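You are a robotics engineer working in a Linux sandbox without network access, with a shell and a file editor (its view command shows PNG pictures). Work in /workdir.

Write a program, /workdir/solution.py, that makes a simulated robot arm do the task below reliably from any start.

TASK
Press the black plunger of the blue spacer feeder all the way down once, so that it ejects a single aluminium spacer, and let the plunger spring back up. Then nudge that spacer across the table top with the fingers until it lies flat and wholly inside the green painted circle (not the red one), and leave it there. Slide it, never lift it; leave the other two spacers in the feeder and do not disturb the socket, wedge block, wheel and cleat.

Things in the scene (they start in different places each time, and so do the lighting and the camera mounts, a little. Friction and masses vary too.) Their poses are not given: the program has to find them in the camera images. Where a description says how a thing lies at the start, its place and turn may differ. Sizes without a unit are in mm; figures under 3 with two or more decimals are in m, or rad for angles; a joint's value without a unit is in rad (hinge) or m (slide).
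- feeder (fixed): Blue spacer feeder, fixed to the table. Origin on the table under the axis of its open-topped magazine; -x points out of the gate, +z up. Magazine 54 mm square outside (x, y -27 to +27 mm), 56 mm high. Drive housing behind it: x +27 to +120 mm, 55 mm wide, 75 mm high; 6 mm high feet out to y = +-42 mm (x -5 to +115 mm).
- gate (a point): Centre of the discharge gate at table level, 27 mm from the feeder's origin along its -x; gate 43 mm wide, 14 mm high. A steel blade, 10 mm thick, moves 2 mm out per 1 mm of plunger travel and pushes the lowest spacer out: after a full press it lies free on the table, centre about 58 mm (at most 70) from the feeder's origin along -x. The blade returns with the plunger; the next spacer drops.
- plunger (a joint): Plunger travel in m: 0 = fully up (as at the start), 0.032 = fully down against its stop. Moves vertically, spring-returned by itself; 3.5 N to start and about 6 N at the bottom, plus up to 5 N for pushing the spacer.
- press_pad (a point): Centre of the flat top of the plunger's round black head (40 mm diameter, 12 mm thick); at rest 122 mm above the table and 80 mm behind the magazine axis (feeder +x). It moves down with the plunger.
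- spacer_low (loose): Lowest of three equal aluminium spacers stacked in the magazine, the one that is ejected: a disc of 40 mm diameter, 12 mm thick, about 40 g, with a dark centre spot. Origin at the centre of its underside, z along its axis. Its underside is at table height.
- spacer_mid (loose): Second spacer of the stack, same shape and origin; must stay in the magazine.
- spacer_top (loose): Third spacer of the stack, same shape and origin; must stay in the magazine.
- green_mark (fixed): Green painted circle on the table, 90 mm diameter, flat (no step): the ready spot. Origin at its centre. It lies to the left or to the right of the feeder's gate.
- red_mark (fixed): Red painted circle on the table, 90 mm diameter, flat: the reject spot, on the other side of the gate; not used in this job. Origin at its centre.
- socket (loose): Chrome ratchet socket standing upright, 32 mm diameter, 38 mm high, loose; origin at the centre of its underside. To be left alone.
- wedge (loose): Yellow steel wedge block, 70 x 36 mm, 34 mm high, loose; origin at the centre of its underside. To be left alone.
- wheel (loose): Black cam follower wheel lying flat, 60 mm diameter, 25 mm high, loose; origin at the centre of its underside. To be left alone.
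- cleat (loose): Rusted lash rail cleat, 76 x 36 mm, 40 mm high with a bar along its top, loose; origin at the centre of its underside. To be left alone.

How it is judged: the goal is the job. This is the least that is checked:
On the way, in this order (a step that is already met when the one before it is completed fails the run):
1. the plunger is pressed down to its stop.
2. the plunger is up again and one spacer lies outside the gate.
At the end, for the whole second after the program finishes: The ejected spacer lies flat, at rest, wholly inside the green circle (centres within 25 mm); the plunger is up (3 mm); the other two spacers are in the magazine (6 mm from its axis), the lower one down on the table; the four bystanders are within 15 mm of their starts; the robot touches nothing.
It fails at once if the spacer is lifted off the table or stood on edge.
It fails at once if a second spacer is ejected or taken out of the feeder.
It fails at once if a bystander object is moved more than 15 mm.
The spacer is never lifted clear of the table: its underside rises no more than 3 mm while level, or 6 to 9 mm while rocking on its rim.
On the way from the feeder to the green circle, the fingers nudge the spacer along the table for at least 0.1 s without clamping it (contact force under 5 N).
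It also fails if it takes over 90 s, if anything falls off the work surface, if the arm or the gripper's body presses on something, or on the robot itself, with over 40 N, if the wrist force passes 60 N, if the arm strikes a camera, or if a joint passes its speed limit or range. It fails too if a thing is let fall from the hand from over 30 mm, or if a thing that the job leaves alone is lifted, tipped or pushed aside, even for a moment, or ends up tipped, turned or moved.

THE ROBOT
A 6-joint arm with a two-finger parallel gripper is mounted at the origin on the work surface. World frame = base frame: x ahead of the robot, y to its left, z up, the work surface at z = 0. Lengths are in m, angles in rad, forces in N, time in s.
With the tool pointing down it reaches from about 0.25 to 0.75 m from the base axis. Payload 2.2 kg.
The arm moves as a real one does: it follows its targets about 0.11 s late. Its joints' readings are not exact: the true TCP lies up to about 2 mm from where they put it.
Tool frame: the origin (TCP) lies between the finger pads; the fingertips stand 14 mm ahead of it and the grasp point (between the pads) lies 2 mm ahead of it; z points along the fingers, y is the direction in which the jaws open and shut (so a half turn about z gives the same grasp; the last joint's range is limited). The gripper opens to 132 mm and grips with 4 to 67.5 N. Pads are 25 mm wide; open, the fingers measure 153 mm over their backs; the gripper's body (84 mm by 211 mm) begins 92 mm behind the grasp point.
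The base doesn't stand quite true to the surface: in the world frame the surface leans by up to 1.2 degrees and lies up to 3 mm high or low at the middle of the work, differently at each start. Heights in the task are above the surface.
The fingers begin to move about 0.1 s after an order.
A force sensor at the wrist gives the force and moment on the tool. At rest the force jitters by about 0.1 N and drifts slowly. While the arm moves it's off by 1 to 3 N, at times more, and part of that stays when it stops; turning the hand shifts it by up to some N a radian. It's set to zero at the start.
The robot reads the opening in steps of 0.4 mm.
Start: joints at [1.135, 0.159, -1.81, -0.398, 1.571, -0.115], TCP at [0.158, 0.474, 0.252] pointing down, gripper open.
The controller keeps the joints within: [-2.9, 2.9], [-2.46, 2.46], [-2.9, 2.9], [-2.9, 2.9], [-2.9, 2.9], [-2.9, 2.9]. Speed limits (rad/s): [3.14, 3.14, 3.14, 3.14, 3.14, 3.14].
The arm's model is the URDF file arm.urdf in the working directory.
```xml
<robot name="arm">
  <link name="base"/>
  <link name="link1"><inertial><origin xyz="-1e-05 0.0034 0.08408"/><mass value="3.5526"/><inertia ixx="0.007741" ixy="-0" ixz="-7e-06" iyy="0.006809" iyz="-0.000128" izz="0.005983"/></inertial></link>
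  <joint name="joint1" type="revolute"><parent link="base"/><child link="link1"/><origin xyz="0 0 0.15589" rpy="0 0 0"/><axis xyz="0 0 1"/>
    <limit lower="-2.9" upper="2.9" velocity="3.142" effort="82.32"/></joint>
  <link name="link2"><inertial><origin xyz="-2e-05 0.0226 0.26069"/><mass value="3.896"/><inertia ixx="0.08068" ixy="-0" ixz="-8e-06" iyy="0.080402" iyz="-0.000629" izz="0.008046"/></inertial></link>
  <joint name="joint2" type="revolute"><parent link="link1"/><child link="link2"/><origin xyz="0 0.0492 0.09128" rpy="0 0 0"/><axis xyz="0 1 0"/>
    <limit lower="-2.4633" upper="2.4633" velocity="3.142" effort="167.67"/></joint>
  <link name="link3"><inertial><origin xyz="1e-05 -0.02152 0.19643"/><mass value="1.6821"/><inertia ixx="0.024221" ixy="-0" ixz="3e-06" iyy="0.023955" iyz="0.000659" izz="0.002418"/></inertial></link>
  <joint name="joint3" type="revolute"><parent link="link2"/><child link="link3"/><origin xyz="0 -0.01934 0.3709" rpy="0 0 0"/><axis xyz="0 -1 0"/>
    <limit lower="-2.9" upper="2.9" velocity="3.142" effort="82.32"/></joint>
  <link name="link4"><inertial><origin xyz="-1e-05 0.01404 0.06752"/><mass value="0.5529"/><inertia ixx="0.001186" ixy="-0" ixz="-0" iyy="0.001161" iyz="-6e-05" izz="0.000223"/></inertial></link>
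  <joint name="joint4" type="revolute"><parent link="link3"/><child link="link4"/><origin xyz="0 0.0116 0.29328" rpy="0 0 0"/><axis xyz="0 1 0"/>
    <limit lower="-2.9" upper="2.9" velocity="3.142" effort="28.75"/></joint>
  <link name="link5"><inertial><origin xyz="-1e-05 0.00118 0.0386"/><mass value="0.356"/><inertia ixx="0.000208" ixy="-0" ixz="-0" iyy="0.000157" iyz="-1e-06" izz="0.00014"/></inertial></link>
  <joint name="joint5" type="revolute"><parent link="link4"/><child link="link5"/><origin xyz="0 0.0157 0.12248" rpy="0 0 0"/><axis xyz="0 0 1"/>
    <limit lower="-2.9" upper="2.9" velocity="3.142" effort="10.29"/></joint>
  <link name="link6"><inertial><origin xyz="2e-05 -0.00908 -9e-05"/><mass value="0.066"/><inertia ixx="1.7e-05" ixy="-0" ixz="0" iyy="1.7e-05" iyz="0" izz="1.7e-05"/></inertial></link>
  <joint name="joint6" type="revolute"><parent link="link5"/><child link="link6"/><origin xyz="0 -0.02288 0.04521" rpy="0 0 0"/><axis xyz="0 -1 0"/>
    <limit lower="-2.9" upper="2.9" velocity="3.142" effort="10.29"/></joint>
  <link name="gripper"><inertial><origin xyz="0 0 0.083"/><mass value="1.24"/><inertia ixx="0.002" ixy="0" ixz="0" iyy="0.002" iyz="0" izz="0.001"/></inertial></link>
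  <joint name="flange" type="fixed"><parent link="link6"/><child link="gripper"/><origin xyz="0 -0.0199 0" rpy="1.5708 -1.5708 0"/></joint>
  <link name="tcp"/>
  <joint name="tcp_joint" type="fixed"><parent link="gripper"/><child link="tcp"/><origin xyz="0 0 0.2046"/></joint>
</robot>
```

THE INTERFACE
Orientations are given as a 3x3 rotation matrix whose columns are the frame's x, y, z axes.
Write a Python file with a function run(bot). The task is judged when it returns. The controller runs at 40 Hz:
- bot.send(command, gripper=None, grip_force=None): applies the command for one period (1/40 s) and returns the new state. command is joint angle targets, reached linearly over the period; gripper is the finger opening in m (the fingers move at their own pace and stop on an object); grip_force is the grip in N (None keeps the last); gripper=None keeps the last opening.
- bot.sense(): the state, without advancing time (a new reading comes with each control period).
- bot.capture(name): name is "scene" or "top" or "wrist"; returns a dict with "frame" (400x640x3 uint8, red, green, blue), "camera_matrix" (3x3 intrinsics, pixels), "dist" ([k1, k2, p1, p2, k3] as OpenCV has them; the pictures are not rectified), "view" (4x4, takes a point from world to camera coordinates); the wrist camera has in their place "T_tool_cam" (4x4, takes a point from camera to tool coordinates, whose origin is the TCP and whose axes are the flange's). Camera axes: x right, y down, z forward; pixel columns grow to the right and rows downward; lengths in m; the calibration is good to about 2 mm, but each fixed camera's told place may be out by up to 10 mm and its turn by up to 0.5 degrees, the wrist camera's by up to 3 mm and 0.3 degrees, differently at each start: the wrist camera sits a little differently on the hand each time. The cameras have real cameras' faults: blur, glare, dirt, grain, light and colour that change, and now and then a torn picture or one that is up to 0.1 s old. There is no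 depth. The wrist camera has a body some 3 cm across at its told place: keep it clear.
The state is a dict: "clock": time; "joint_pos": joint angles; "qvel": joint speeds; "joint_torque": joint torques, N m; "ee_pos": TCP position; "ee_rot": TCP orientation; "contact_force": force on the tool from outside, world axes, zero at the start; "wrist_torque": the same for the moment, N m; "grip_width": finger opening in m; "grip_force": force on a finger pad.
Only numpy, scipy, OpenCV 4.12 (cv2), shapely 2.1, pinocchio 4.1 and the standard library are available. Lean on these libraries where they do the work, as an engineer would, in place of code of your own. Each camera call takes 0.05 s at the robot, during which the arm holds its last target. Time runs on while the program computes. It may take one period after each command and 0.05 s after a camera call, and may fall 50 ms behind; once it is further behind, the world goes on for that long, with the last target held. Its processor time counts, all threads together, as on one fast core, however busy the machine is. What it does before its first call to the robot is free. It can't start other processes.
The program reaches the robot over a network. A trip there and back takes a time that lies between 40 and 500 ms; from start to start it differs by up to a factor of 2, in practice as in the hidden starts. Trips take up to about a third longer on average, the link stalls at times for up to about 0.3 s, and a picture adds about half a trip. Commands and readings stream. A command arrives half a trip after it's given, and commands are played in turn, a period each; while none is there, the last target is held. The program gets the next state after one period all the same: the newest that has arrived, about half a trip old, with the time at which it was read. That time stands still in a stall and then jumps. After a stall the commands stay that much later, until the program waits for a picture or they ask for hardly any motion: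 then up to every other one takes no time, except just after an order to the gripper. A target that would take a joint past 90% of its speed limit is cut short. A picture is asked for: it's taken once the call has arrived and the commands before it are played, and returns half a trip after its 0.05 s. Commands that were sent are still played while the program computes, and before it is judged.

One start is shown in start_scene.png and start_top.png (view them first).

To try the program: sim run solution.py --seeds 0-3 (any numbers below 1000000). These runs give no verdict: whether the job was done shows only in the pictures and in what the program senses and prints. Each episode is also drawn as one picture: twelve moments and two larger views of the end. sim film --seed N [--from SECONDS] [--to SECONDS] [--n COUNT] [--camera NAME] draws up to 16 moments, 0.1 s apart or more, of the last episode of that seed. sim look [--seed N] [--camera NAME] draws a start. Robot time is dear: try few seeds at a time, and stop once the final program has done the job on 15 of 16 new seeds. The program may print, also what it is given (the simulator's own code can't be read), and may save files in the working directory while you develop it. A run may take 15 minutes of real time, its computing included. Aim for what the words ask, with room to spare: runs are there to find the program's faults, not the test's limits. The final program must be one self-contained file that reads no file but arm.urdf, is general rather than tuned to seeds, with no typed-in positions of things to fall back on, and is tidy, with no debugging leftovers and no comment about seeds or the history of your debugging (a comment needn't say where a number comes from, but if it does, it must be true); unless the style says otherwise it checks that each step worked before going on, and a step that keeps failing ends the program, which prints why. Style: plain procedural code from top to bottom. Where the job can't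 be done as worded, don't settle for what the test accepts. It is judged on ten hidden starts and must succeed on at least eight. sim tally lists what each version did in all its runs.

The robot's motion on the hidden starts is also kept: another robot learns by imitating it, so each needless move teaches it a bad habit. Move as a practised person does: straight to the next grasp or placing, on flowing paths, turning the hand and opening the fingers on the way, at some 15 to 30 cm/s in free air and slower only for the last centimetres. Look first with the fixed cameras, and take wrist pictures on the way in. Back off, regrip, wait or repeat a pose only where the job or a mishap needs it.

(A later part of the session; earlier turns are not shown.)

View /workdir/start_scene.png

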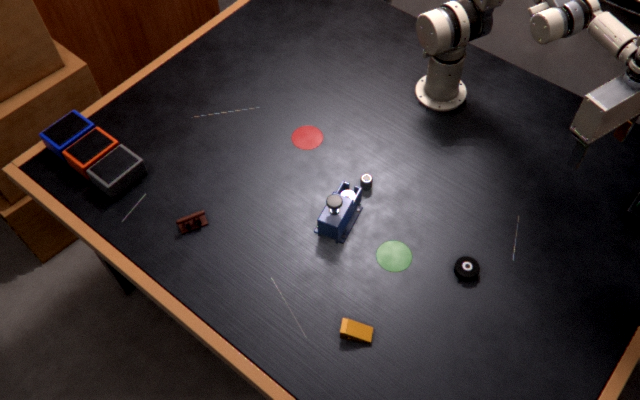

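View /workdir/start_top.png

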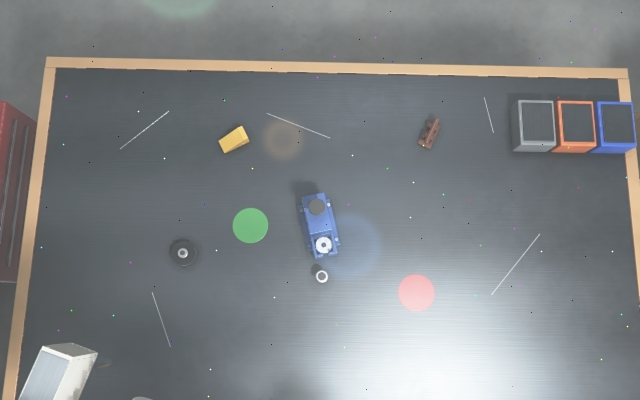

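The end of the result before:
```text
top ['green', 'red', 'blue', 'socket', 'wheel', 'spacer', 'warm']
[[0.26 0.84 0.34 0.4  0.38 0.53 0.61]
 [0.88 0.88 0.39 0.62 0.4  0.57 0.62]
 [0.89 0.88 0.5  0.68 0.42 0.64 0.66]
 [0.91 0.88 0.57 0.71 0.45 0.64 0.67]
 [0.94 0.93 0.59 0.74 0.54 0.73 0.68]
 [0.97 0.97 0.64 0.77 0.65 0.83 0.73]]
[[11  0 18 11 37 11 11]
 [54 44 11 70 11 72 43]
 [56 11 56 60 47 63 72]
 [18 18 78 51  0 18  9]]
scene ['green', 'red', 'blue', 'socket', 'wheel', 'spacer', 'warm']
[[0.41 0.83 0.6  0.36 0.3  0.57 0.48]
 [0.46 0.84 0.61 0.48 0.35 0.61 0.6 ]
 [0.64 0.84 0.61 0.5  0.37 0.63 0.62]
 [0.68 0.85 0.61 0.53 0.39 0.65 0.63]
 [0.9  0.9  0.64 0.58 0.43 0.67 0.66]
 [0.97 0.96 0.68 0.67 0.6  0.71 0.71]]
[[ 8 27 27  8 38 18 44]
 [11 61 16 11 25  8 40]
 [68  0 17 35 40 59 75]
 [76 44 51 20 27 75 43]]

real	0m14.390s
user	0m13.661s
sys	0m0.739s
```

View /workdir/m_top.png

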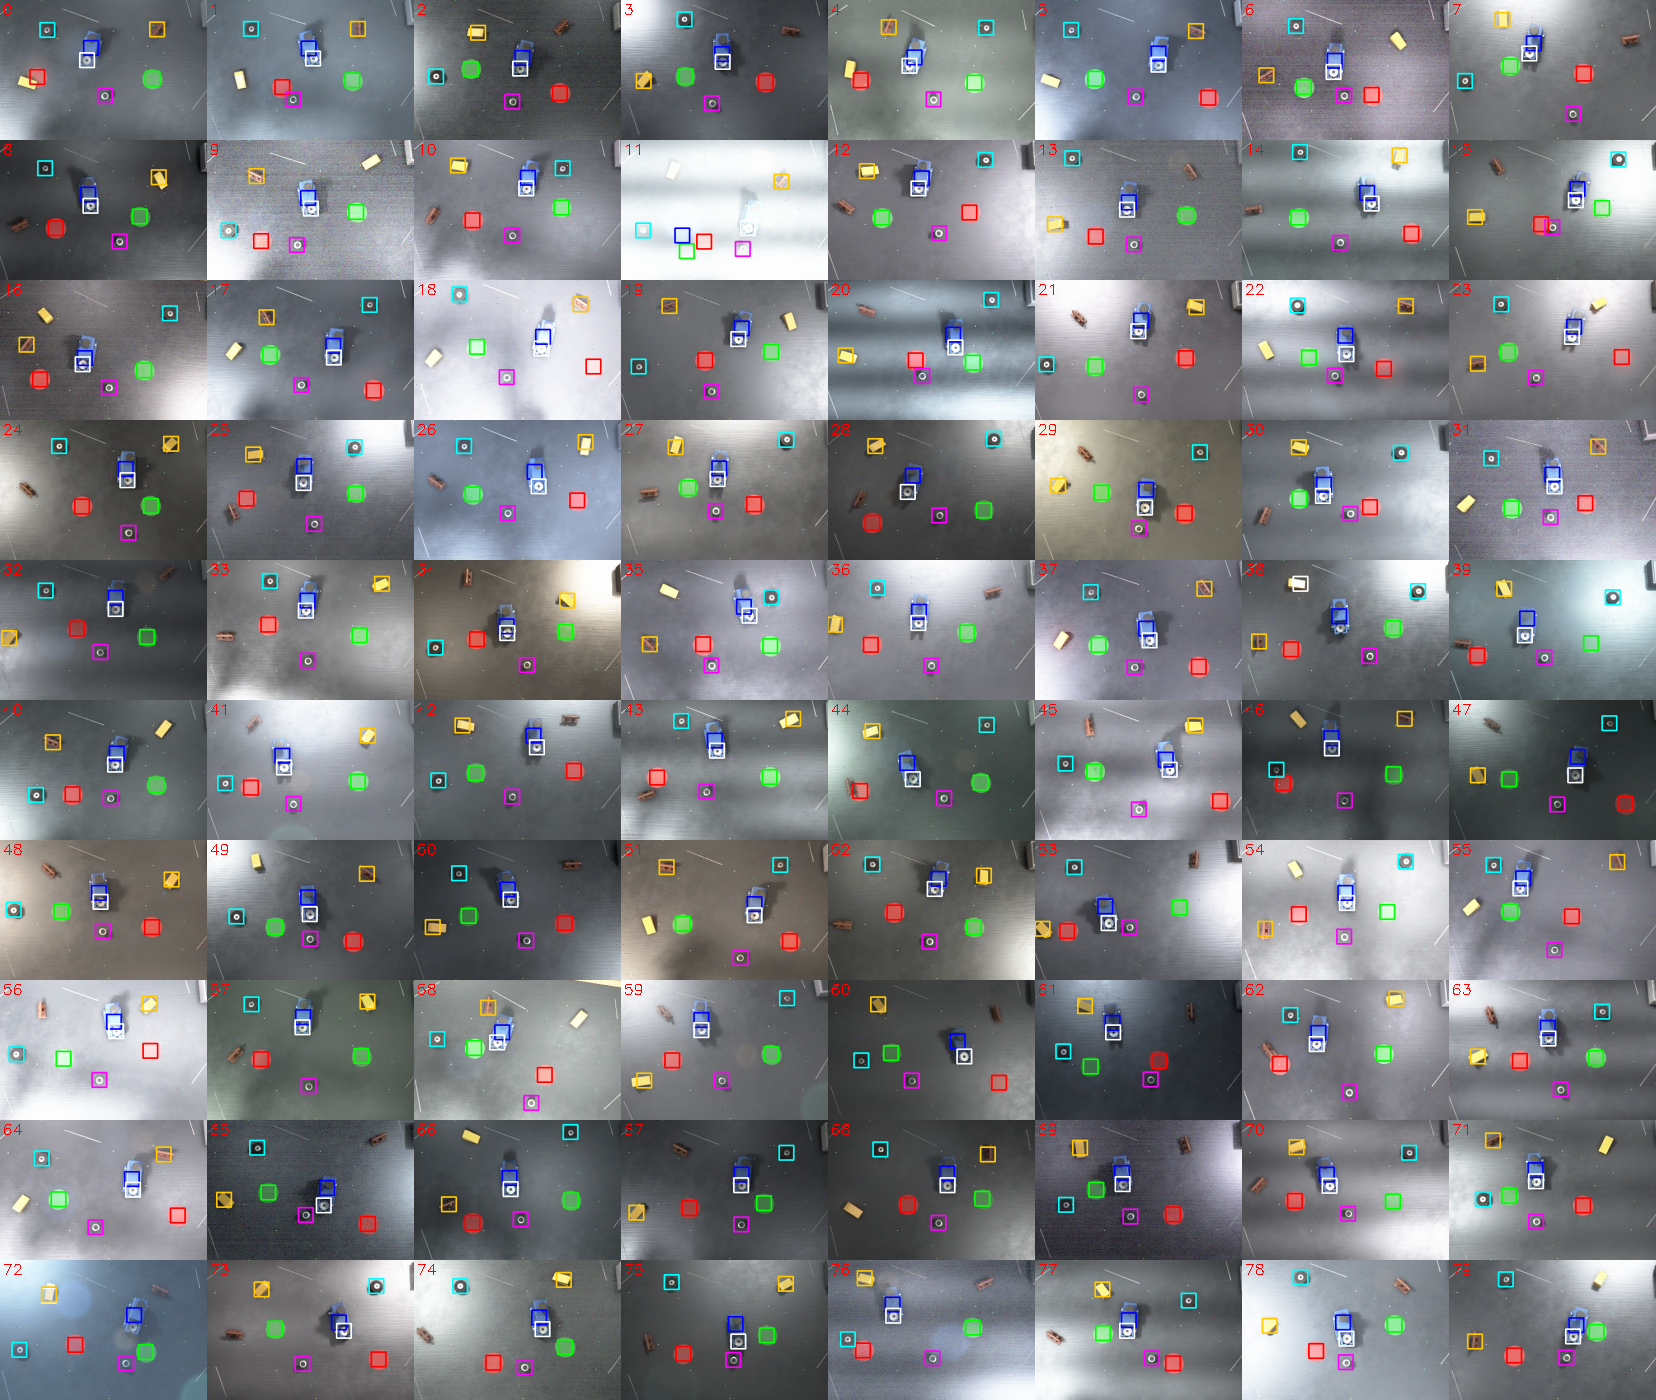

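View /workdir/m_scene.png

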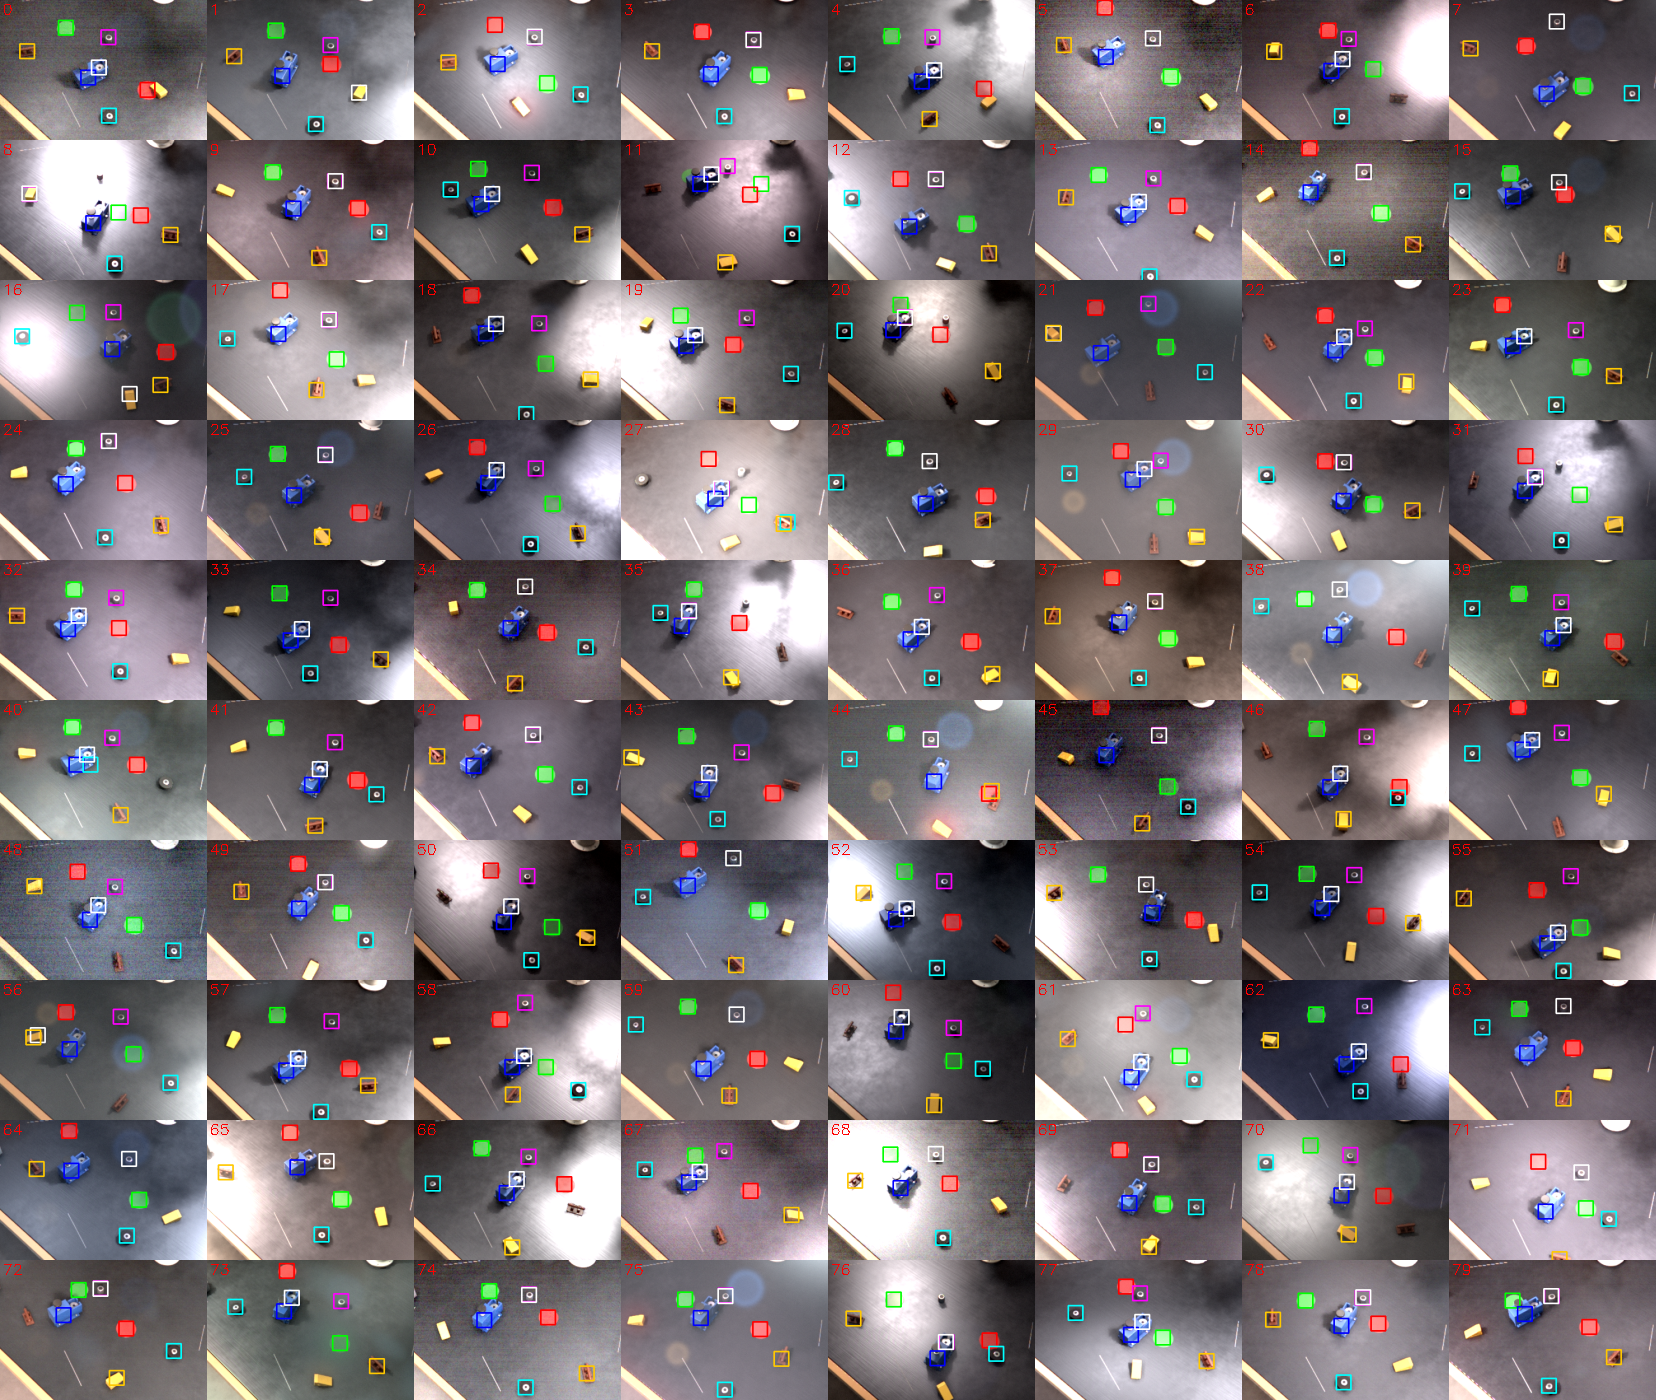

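```bash
cd /workdir; cat > probe_body.py <<'E'

import pickle, os
from scipy.ndimage import gaussian_filter1d
MODEL = pin.buildModelFromUrdf('arm.urdf'); DATA=MODEL.createData(); TCP=MODEL.getFrameId('tcp')
def ik(T,q):
    goal=pin.SE3(T); q=q.copy()
    for _ in range(30):
        pin.framesForwardKinematics(MODEL,DATA,q)
        e=pin.log6(DATA.oMf[TCP].actInv(goal)).vector
        if np.linalg.norm(e)<1e-5: break
        q+=np.linalg.solve(pin.computeFrameJacobian(MODEL,DATA,q,TCP),e)
    return q
def hand(p): return pose(p[0],p[1],p[2]+.014,p[3])@np.diag([1.,-1,-1,1])
def run(bot):
    np.set_printoptions(precision=4,suppress=True)
    s=bot.sense(); st=dict(q=np.array(s['joint_pos']),p=np.array([*s['ee_pos'],np.arctan2(s['ee_rot'][1,0],s['ee_rot'][0,0])])-[0,0,.014,0])
    shots=[];log=[];touch=[]
    def send(p,g=None,tag=''):
        st['q']=ik(hand(p),st['q']); st['p']=np.array(p); s=bot.send(st['q'],gripper=g,grip_force=10); log.append((tag,np.array(p),s)); return s
    def go(p,v=.28,g=None):
        p=np.array(p,float);a=st['p'].copy();n=int(max(np.linalg.norm((p-a)[:3])/v,abs(p-a)[3]/2)*1.5*40)+10
        for t in np.linspace(0,1,n+1)[1:]: send(a+(p-a)*(3*t*t-2*t**3),g)
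    def shoot(n):
        if n=='wrist':
            for _ in range(10): send(st['p'],tag='settle')
        c=bot.capture(n); s=bot.sense(); shots.append((n,c,s))
        T=c['view'] if n!='wrist' else np.linalg.inv(pin.SE3(s['ee_rot'],s['ee_pos']).homogeneous@c['T_tool_cam'])
        return make_view(n,c,T)
    def find(v,w,area=WORK):
        m,cell=score_map(v,w,area); return peak(m,area,cell)[0]
    around=lambda p,r:(p[0]-r,p[1]-r,p[0]+r,p[1]+r)
    top=shoot('top'); shoot('scene')
    b=find(top,'blue'); f=find(top,'spacer',around(b,.07)); g=find(top,'green'); r=find(top,'red')
    go([f[0]-.05,(g[1]+r[1])/2,.25,0],g=0.0)
    w=shoot('wrist')
    f=find(w,'spacer',around(f,.03))
    LOOKS['head']=('blue',.122,[(0,.02,-1)],.024,.02,.001)
    d=(b-f)/np.linalg.norm(b-f); h=find(w,'head',around(f+.08*d,.03)); print(f,h,np.linalg.norm(h-f))
    if abs(np.linalg.norm(h-f)-.08)<.008:
        d=(h-f)/np.linalg.norm(h-f); side=np.sign(d[0]*(g-f)[1]-d[1]*(g-f)[0]); lat=side*np.array([-d[1],d[0]]); yaw=np.arctan2(lat[1],lat[0])
        go([*h,.15,yaw]); go([*h,.133,yaw])
        for _ in range(6): s=send(st['p'])
        f0=s['contact_force'][2]
        for i in range(300):
            z=st['p'][2]; s=send(st['p']-[0,0,(.03 if z>.099 else .006)/40,0],tag='press')
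            if s['contact_force'][2]-f0>14 or z<.08: break
        for _ in range(10): send(st['p'],tag='press')
        go([*h,.14,yaw],.1)
        go([*(f-.035*lat),.14,yaw],g=.028); shoot('wrist')
        for c in (g,r):
            go([*c,.14,yaw if c is g else 0]); go([*c,.011,st['p'][3]])
            for _ in range(6): s=send(st['p'])
            f0=s['contact_force'][2]
            for i in range(140):
                s=send(st['p']-[0,0,.006/40,0],tag='touch')
                if s['contact_force'][2]-f0>3: break
            for _ in range(10): send(st['p'],tag='touch')
            go([*c,.14,st['p'][3]])
    k=len(os.listdir('data'))
    pickle.dump(dict(shots=shots,log=log),open(f'data/p1_{k}.pkl','wb'))
E
cat lib.py probe_body.py > probe1.py; sim run probe1.py --seeds 3; ls data
```

```text
seed 3: ran (27.06 s)
  peaks (forces smoothed over 0.04 s; joint_speed as a share of its limit): {'wrist_N': 32.64, 'joint_speed': 0.51}
  printed:
    [0.556 0.036] [0.6355 0.0392] 0.07957368578830751
seed 3 drawn, picture: /workdir/pics/film_2_3.png
1 run
p0_0.pkl
p1_1.pkl
```

View /workdir/pics/film_2_3.png

```bash
cd /workdir; python3 -c "
import cv2,numpy as np,pickle
np.set_printoptions(precision=4,suppress=True)
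d=pickle.load(open('data/p1_1.pkl','rb'))
ims=[c['frame'][...,::-1] for n,c,s in d['shots'] if n=='wrist']
cv2.imwrite('m0.png',cv2.resize(np.vstack(ims),None,fx=2,fy=2,interpolation=cv2.INTER_CUBIC))
for n,c,s in d['shots']: print(n,c['camera_matrix'].ravel(),c['dist'],c.get('T_tool_cam'),s['ee_pos'])
L=d['log']
for i,(t,p,s) in enumerate(L):
    if t=='settle' and i<200 or (t=='press' and i%2==0) or (t=='touch' and (i%2==0 and abs(s['contact_force'][2])>1.5 or i%12==0)): print(t,round(s['clock'],3),(p[:3]*1000).round(1),((s['ee_pos']-[0,0,.014])*1000).round(2),s['contact_force'].round(1),round(abs(s['qvel']).max(),3))
"
```

View /workdir/m0.png

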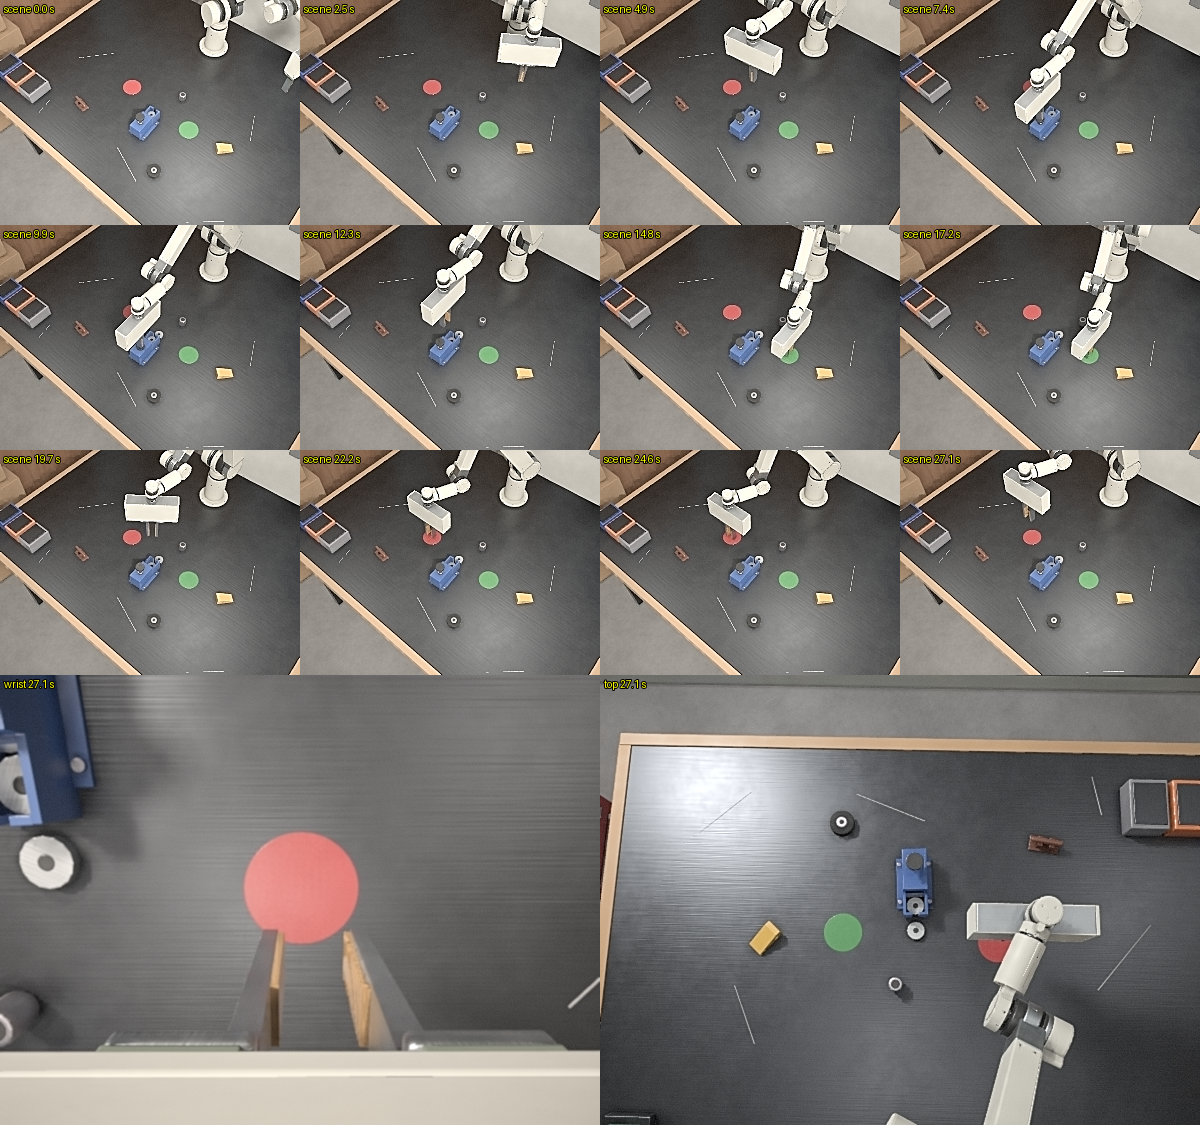

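```text
top [509.1   0.  317.3   0.  509.1 206.6   0.    0.    1. ] [-0.0003  0.      0.      0.      0.    ] None [0.1575 0.4741 0.2516]
scene [601.4   0.  327.4   0.  601.4 202.9   0.    0.    1. ] [0.0317 0.     0.     0.     0.    ] None [0.1575 0.4741 0.2516]
wrist [405.4222   0.     318.8778   0.     405.4222 195.3667   0.       0.
   1.    ] [0. 0. 0. 0. 0.] [[ 0.0002 -0.9729 -0.2311  0.0727]
 [ 1.      0.0002  0.0001 -0.0075]
 [-0.     -0.2311  0.9729 -0.1854]
 [ 0.      0.      0.      1.    ]] [0.5079 0.0159 0.2639]
wrist [405.4222   0.     318.8778   0.     405.4222 195.3667   0.       0.
   1.    ] [0. 0. 0. 0. 0.] [[ 0.0002 -0.9729 -0.2311  0.0727]
 [ 1.      0.0002  0.0001 -0.0075]
 [-0.     -0.2311  0.9729 -0.1854]
 [ 0.      0.      0.      1.    ]] [0.5581 0.0021 0.155 ]
settle 3.833 [508.  16. 250.] [502.22  23.16 249.85] [ 0.6 -0.2 -0.5] 0.138
settle 3.858 [508.  16. 250.] [503.28  21.82 249.84] [-0.2 -0.2 -0.9] 0.125
settle 3.867 [508.  16. 250.] [503.61  21.39 249.85] [-0.1 -0.3 -0.6] 0.12
settle 3.908 [508.  16. 250.] [505.08  19.53 249.84] [ 0.5 -0.1 -0.1] 0.1
settle 3.925 [508.  16. 250.] [505.58  18.9  249.85] [ 0.8 -0.3  0.3] 0.09
settle 3.958 [508.  16. 250.] [506.44  17.81 249.87] [ 0.3 -0.9 -0. ] 0.071
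settle 3.983 [508.  16. 250.] [506.95  17.16 249.85] [ 0.3 -1.2 -0.1] 0.058
settle 4.008 [508.  16. 250.] [507.36  16.65 249.88] [ 0.5 -1.2 -0. ] 0.043
settle 4.033 [508.  16. 250.] [507.63  16.29 249.87] [ 0.4 -1.1 -0.3] 0.03
settle 4.058 [508.  16. 250.] [507.81  16.08 249.88] [ 0.2 -1.1 -0.1] 0.016
press 6.317 [635.5  39.2 132.2] [637.57  37.47 139.06] [-0.7  0.4 -1. ] 0.144
press 6.367 [635.5  39.2 130.8] [636.38  38.02 135.23] [-0.5  0.8 -1.5] 0.083
press 6.408 [635.5  39.2 129.2] [635.73  38.35 133.4 ] [ 0.3  0.6 -1.4] 0.042
press 6.467 [635.5  39.2 127.8] [635.63  38.71 132.79] [-0.2 -0.1 -0.5] 0.027
press 6.508 [635.5  39.2 126.2] [635.88  38.87 132.98] [-0.3 -0.1  0.2] 0.029
press 6.558 [635.5  39.2 124.8] [636.23  39.01 133.17] [-0.4  0.   0.6] 0.062
press 6.617 [635.5  39.2 123.2] [636.38  39.12 132.3 ] [0.1 0.4 0.8] 0.075
press 6.658 [635.5  39.2 121.8] [636.18  39.19 130.96] [-0.2  0.9 -0.2] 0.076
press 6.708 [635.5  39.2 120.2] [635.88  39.2  129.08] [-0.4  0.5 -0.5] 0.079
press 6.758 [635.5  39.2 118.8] [635.65  39.22 127.22] [ 0.3  0.6 -0.2] 0.082
press 6.808 [635.5  39.2 117.2] [635.55  39.22 125.5 ] [-0.2  0.1 -0.3] 0.083
press 6.85 [635.5  39.2 115.7] [635.53  39.22 124.17] [-0.6  0.  -0.7] 0.084
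press 6.917 [635.5  39.2 114.2] [635.54  39.24 122.16] [ 0.3 -0.1 -0.2] 0.085
press 6.967 [635.5  39.2 112.7] [635.7   39.23 120.95] [-2.3  0.4  2.6] 0.077
press 7.017 [635.5  39.2 111.2] [635.73  39.24 119.64] [-2.  -0.3  3.2] 0.081
press 7.067 [635.5  39.2 109.7] [635.77  39.26 118.25] [-3.1 -0.2  4.8] 0.079
press 7.117 [635.5  39.2 108.2] [635.78  39.25 116.76] [-2.3  0.4  3.8] 0.085
press 7.167 [635.5  39.2 106.7] [635.82  39.25 115.27] [-2.6  0.2  3.7] 0.083
press 7.208 [635.5  39.2 105.2] [635.84  39.26 114.  ] [-2.2  0.8  4.1] 0.085
press 7.267 [635.5  39.2 103.7] [635.86  39.26 112.21] [-2.2  0.5  4. ] 0.084
press 7.308 [635.5  39.2 102.2] [635.89  39.28 110.95] [-2.3  0.2  3.8] 0.083
press 7.317 [635.5  39.2 100.7] [635.9   39.26 110.69] [-2.4  0.6  4.2] 0.082
press 7.417 [635.5  39.2  99.2] [635.94  39.29 107.67] [-1.7  1.1  4.2] 0.081
press 7.467 [635.5  39.2  98.3] [635.97  39.3  106.16] [-1.   1.3  4.6] 0.08
press 7.517 [635.5  39.2  98. ] [635.97  39.29 104.85] [0.6 1.1 3.3] 0.051
press 7.567 [635.5  39.2  97.7] [636.01  39.29 104.06] [-0.2  1.   4.3] 0.041
press 7.608 [635.5  39.2  97.4] [636.01  39.3  103.34] [-0.9  1.1  5.1] 0.059
press 7.667 [635.5  39.2  97.2] [636.05  39.3  101.99] [-0.7  1.   5.2] 0.078
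press 7.717 [635.5  39.2  96.9] [636.06  39.31 100.59] [-0.1  1.   4.8] 0.073
press 7.767 [635.5  39.2  96.6] [636.09  39.33  99.43] [0.7 1.3 4.5] 0.046
press 7.808 [635.5  39.2  96.3] [636.09  39.32  98.81] [0.7 1.  4.6] 0.028
press 7.867 [635.5  39.2  96. ] [636.08  39.32  98.34] [1.  1.2 4.8] 0.018
press 7.908 [635.5  39.2  95.7] [636.1   39.32  98.13] [1.1 1.5 4.8] 0.017
press 7.958 [635.5  39.2  95.4] [636.1   39.32  97.9 ] [1.3 1.5 4.9] 0.015
press 8.008 [635.5  39.2  95.1] [636.1   39.31  97.62] [1.3 1.5 4.8] 0.015
press 8.067 [635.5  39.2  94.8] [636.1   39.33  97.29] [1.5 1.6 4.6] 0.018
press 8.108 [635.5  39.2  94.5] [636.11  39.32  97.05] [1.6 1.4 5.2] 0.016
press 8.167 [635.5  39.2  94.2] [636.11  39.32  96.71] [1.6 1.5 4.6] 0.016
press 8.217 [635.5  39.2  93.9] [636.11  39.32  96.4 ] [1.4 1.5 4.6] 0.015
press 8.258 [635.5  39.2  93.6] [636.11  39.32  96.15] [1.1 1.8 4.9] 0.016
press 8.3 [635.5  39.2  93.3] [636.12  39.34  95.91] [1.4 1.7 5.1] 0.016
press 8.367 [635.5  39.2  93. ] [636.14  39.32  95.54] [1.5 1.4 5. ] 0.018
press 8.417 [635.5  39.2  92.7] [636.15  39.35  95.24] [1.6 1.4 4.7] 0.016
press 8.467 [635.5  39.2  92.4] [636.16  39.32  94.95] [1.6 1.6 5. ] 0.016
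press 8.517 [635.5  39.2  92.1] [636.16  39.33  94.65] [1.8 1.7 4.9] 0.015
press 8.567 [635.5  39.2  91.8] [636.16  39.32  94.35] [1.7 1.8 4.7] 0.017
press 8.617 [635.5  39.2  91.5] [636.16  39.32  94.06] [1.5 2.  4.7] 0.016
press 8.667 [635.5  39.2  91.2] [636.16  39.34  93.75] [1.6 1.9 5.1] 0.016
press 8.708 [635.5  39.2  90.9] [636.17  39.33  93.51] [1.7 2.  4.8] 0.017
press 8.758 [635.5  39.2  90.6] [636.2   39.34  93.26] [1.5 2.2 4.9] 0.015
press 8.817 [635.5  39.2  90.3] [636.2   39.34  92.91] [1.7 2.1 4.8] 0.017
press 8.867 [635.5  39.2  90. ] [636.2   39.35  92.6 ] [1.3 2.  4.8] 0.015
press 8.917 [635.5  39.2  89.7] [636.2   39.35  92.31] [1.5 2.  5. ] 0.015
press 8.958 [635.5  39.2  89.4] [636.21  39.33  92.07] [1.9 2.1 5.1] 0.017
press 9.008 [635.5  39.2  89.1] [636.23  39.34  91.79] [1.8 2.  5. ] 0.015
press 9.067 [635.5  39.2  88.8] [636.23  39.34  91.45] [1.8 2.5 5.1] 0.017
press 9.117 [635.5  39.2  88.5] [636.24  39.35  91.16] [1.9 2.  5. ] 0.016
press 9.167 [635.5  39.2  88.2] [636.23  39.34  90.84] [1.7 2.2 5.4] 0.016
press 9.217 [635.5  39.2  87.9] [636.24  39.35  90.55] [1.3 2.3 5.3] 0.015
press 9.267 [635.5  39.2  87.6] [636.25  39.35  90.26] [1.3 2.2 5.3] 0.015
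press 9.308 [635.5  39.2  87.3] [636.25  39.36  90.02] [1.2 2.  5.5] 0.016
press 9.358 [635.5  39.2  87. ] [636.31  39.35  89.85] [-1.1  2.1  8.5] 0.013
press 9.408 [635.5  39.2  86.7] [636.34  39.36  89.8 ] [-2.8  2.3 10.4] 0.008
press 9.458 [635.5  39.2  86.4] [636.37  39.36  89.77] [-4.3  2.1 12.1] 0.011
press 9.508 [635.5  39.2  86.1] [636.4   39.36  89.72] [-5.7  2.2 14.2] 0.011
press 9.567 [635.5  39.2  86.1] [636.43  39.36  89.69] [-7.7  2.  16.7] 0.009
press 9.6 [635.5  39.2  86.1] [636.45  39.35  89.67] [-9.   2.  17.9] 0.01
press 9.667 [635.5  39.2  86.1] [636.49  39.36  89.62] [-11.    2.1  20.6] 0.013
press 9.708 [635.5  39.2  86.1] [636.52  39.35  89.58] [-12.5   2.   22.2] 0.011
press 9.767 [635.5  39.2  86.1] [636.55  39.36  89.54] [-14.3   2.1  24.7] 0.01
touch 14.608 [492.  196.   10.3] [492.74 196.42  13.49] [-0.4 -0.4 -1.1] 0.075
touch 14.908 [492.  196.    8.4] [492.57 196.38  11.17] [-0.5 -0.1 -0.4] 0.024
touch 15.217 [492.  196.    6.6] [492.02 196.22   8.43] [-0.4 -0.2 -0.1] 0.018
touch 15.517 [492.  196.    4.8] [491.95 196.21   6.51] [ 0.2 -0.1 -0.3] 0.016
touch 15.817 [492. 196.   3.] [491.94 196.19   4.69] [-0.  -0.1 -0.3] 0.016
touch 16.1 [492.  196.    1.2] [491.93 196.2    2.98] [-0.1 -0.  -0.7] 0.016
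touch 16.417 [492.  196.   -0.6] [491.93 196.2    1.08] [-0.8 -0.2  0.1] 0.018
touch 16.717 [492.  196.   -2.4] [491.92 196.2   -0.72] [-0.2 -0.3 -0.2] 0.017
touch 16.967 [492.  196.   -3.7] [491.97 196.22  -1.95] [-7.4 -2.2 10.4] 0.019
touch 17.017 [492.  196.   -3.7] [491.99 196.2   -1.97] [-9.  -2.7 12.8] 0.016
touch 17.067 [492.  196.   -3.7] [492.   196.21  -2.  ] [-12.2  -3.6  17.2] 0.017
touch 17.108 [492.  196.   -3.7] [492.01 196.21  -2.03] [-14.1  -4.4  20.6] 0.017
touch 17.167 [492.  196.   -3.7] [492.03 196.2   -2.05] [-17.3  -5.4  24.9] 0.017
touch 21.517 [ 476.  -164.    10.6] [ 477.1  -164.58   13.06] [ 0.6  0.1 -1. ] 0.152
touch 21.817 [ 476.  -164.     8.7] [ 476.81 -164.43   11.42] [ 0.2 -0.5  0.4] 0.027
touch 22.1 [ 476.  -164.     6.9] [ 476.14 -164.12    8.88] [ 0.  -0.6 -0.4] 0.02
touch 22.4 [ 476.  -164.     5.1] [ 476.01 -164.06    6.91] [-0.3 -0.4 -0.2] 0.02
touch 22.717 [ 476.  -164.     3.3] [ 475.99 -164.05    4.98] [ 0.2 -0.6  0.1] 0.019
touch 23.008 [ 476.  -164.     1.5] [ 475.99 -164.06    3.24] [ 0.6 -0.8 -0.2] 0.019
touch 23.317 [ 476.  -164.    -0.3] [ 476.   -164.06    1.39] [ 0.7 -0.5 -0. ] 0.019
touch 23.617 [ 476.  -164.    -2.1] [ 475.99 -164.06   -0.42] [ 0.4 -0.5 -0.3] 0.02
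touch 23.908 [ 476.  -164.    -3.9] [ 475.98 -164.05   -2.19] [ 0.1 -0.2 -0. ] 0.02
touch 24.217 [ 476.  -164.    -5.7] [ 475.97 -164.06   -4.04] [-0.1 -0.5 -0.3] 0.018
touch 24.317 [ 476.  -164.    -6.3] [ 476.03 -164.06   -4.55] [-3.   0.5  5.3] 0.024
touch 24.367 [ 476.  -164.    -6.3] [ 476.04 -164.08   -4.59] [-7.2  1.8 11.9] 0.019
touch 24.4 [ 476.  -164.    -6.3] [ 476.04 -164.08   -4.62] [-8.4  2.2 13.7] 0.018
touch 24.458 [ 476.  -164.    -6.3] [ 476.06 -164.08   -4.65] [-11.9   3.4  19.6] 0.018
touch 24.517 [ 476.  -164.    -6.3] [ 476.06 -164.07   -4.68] [-15.1   4.4  25.3] 0.018
touch 24.567 [ 476.  -164.    -6.3] [ 476.05 -164.08   -4.7 ] [-17.    5.   28.1] 0.01
```

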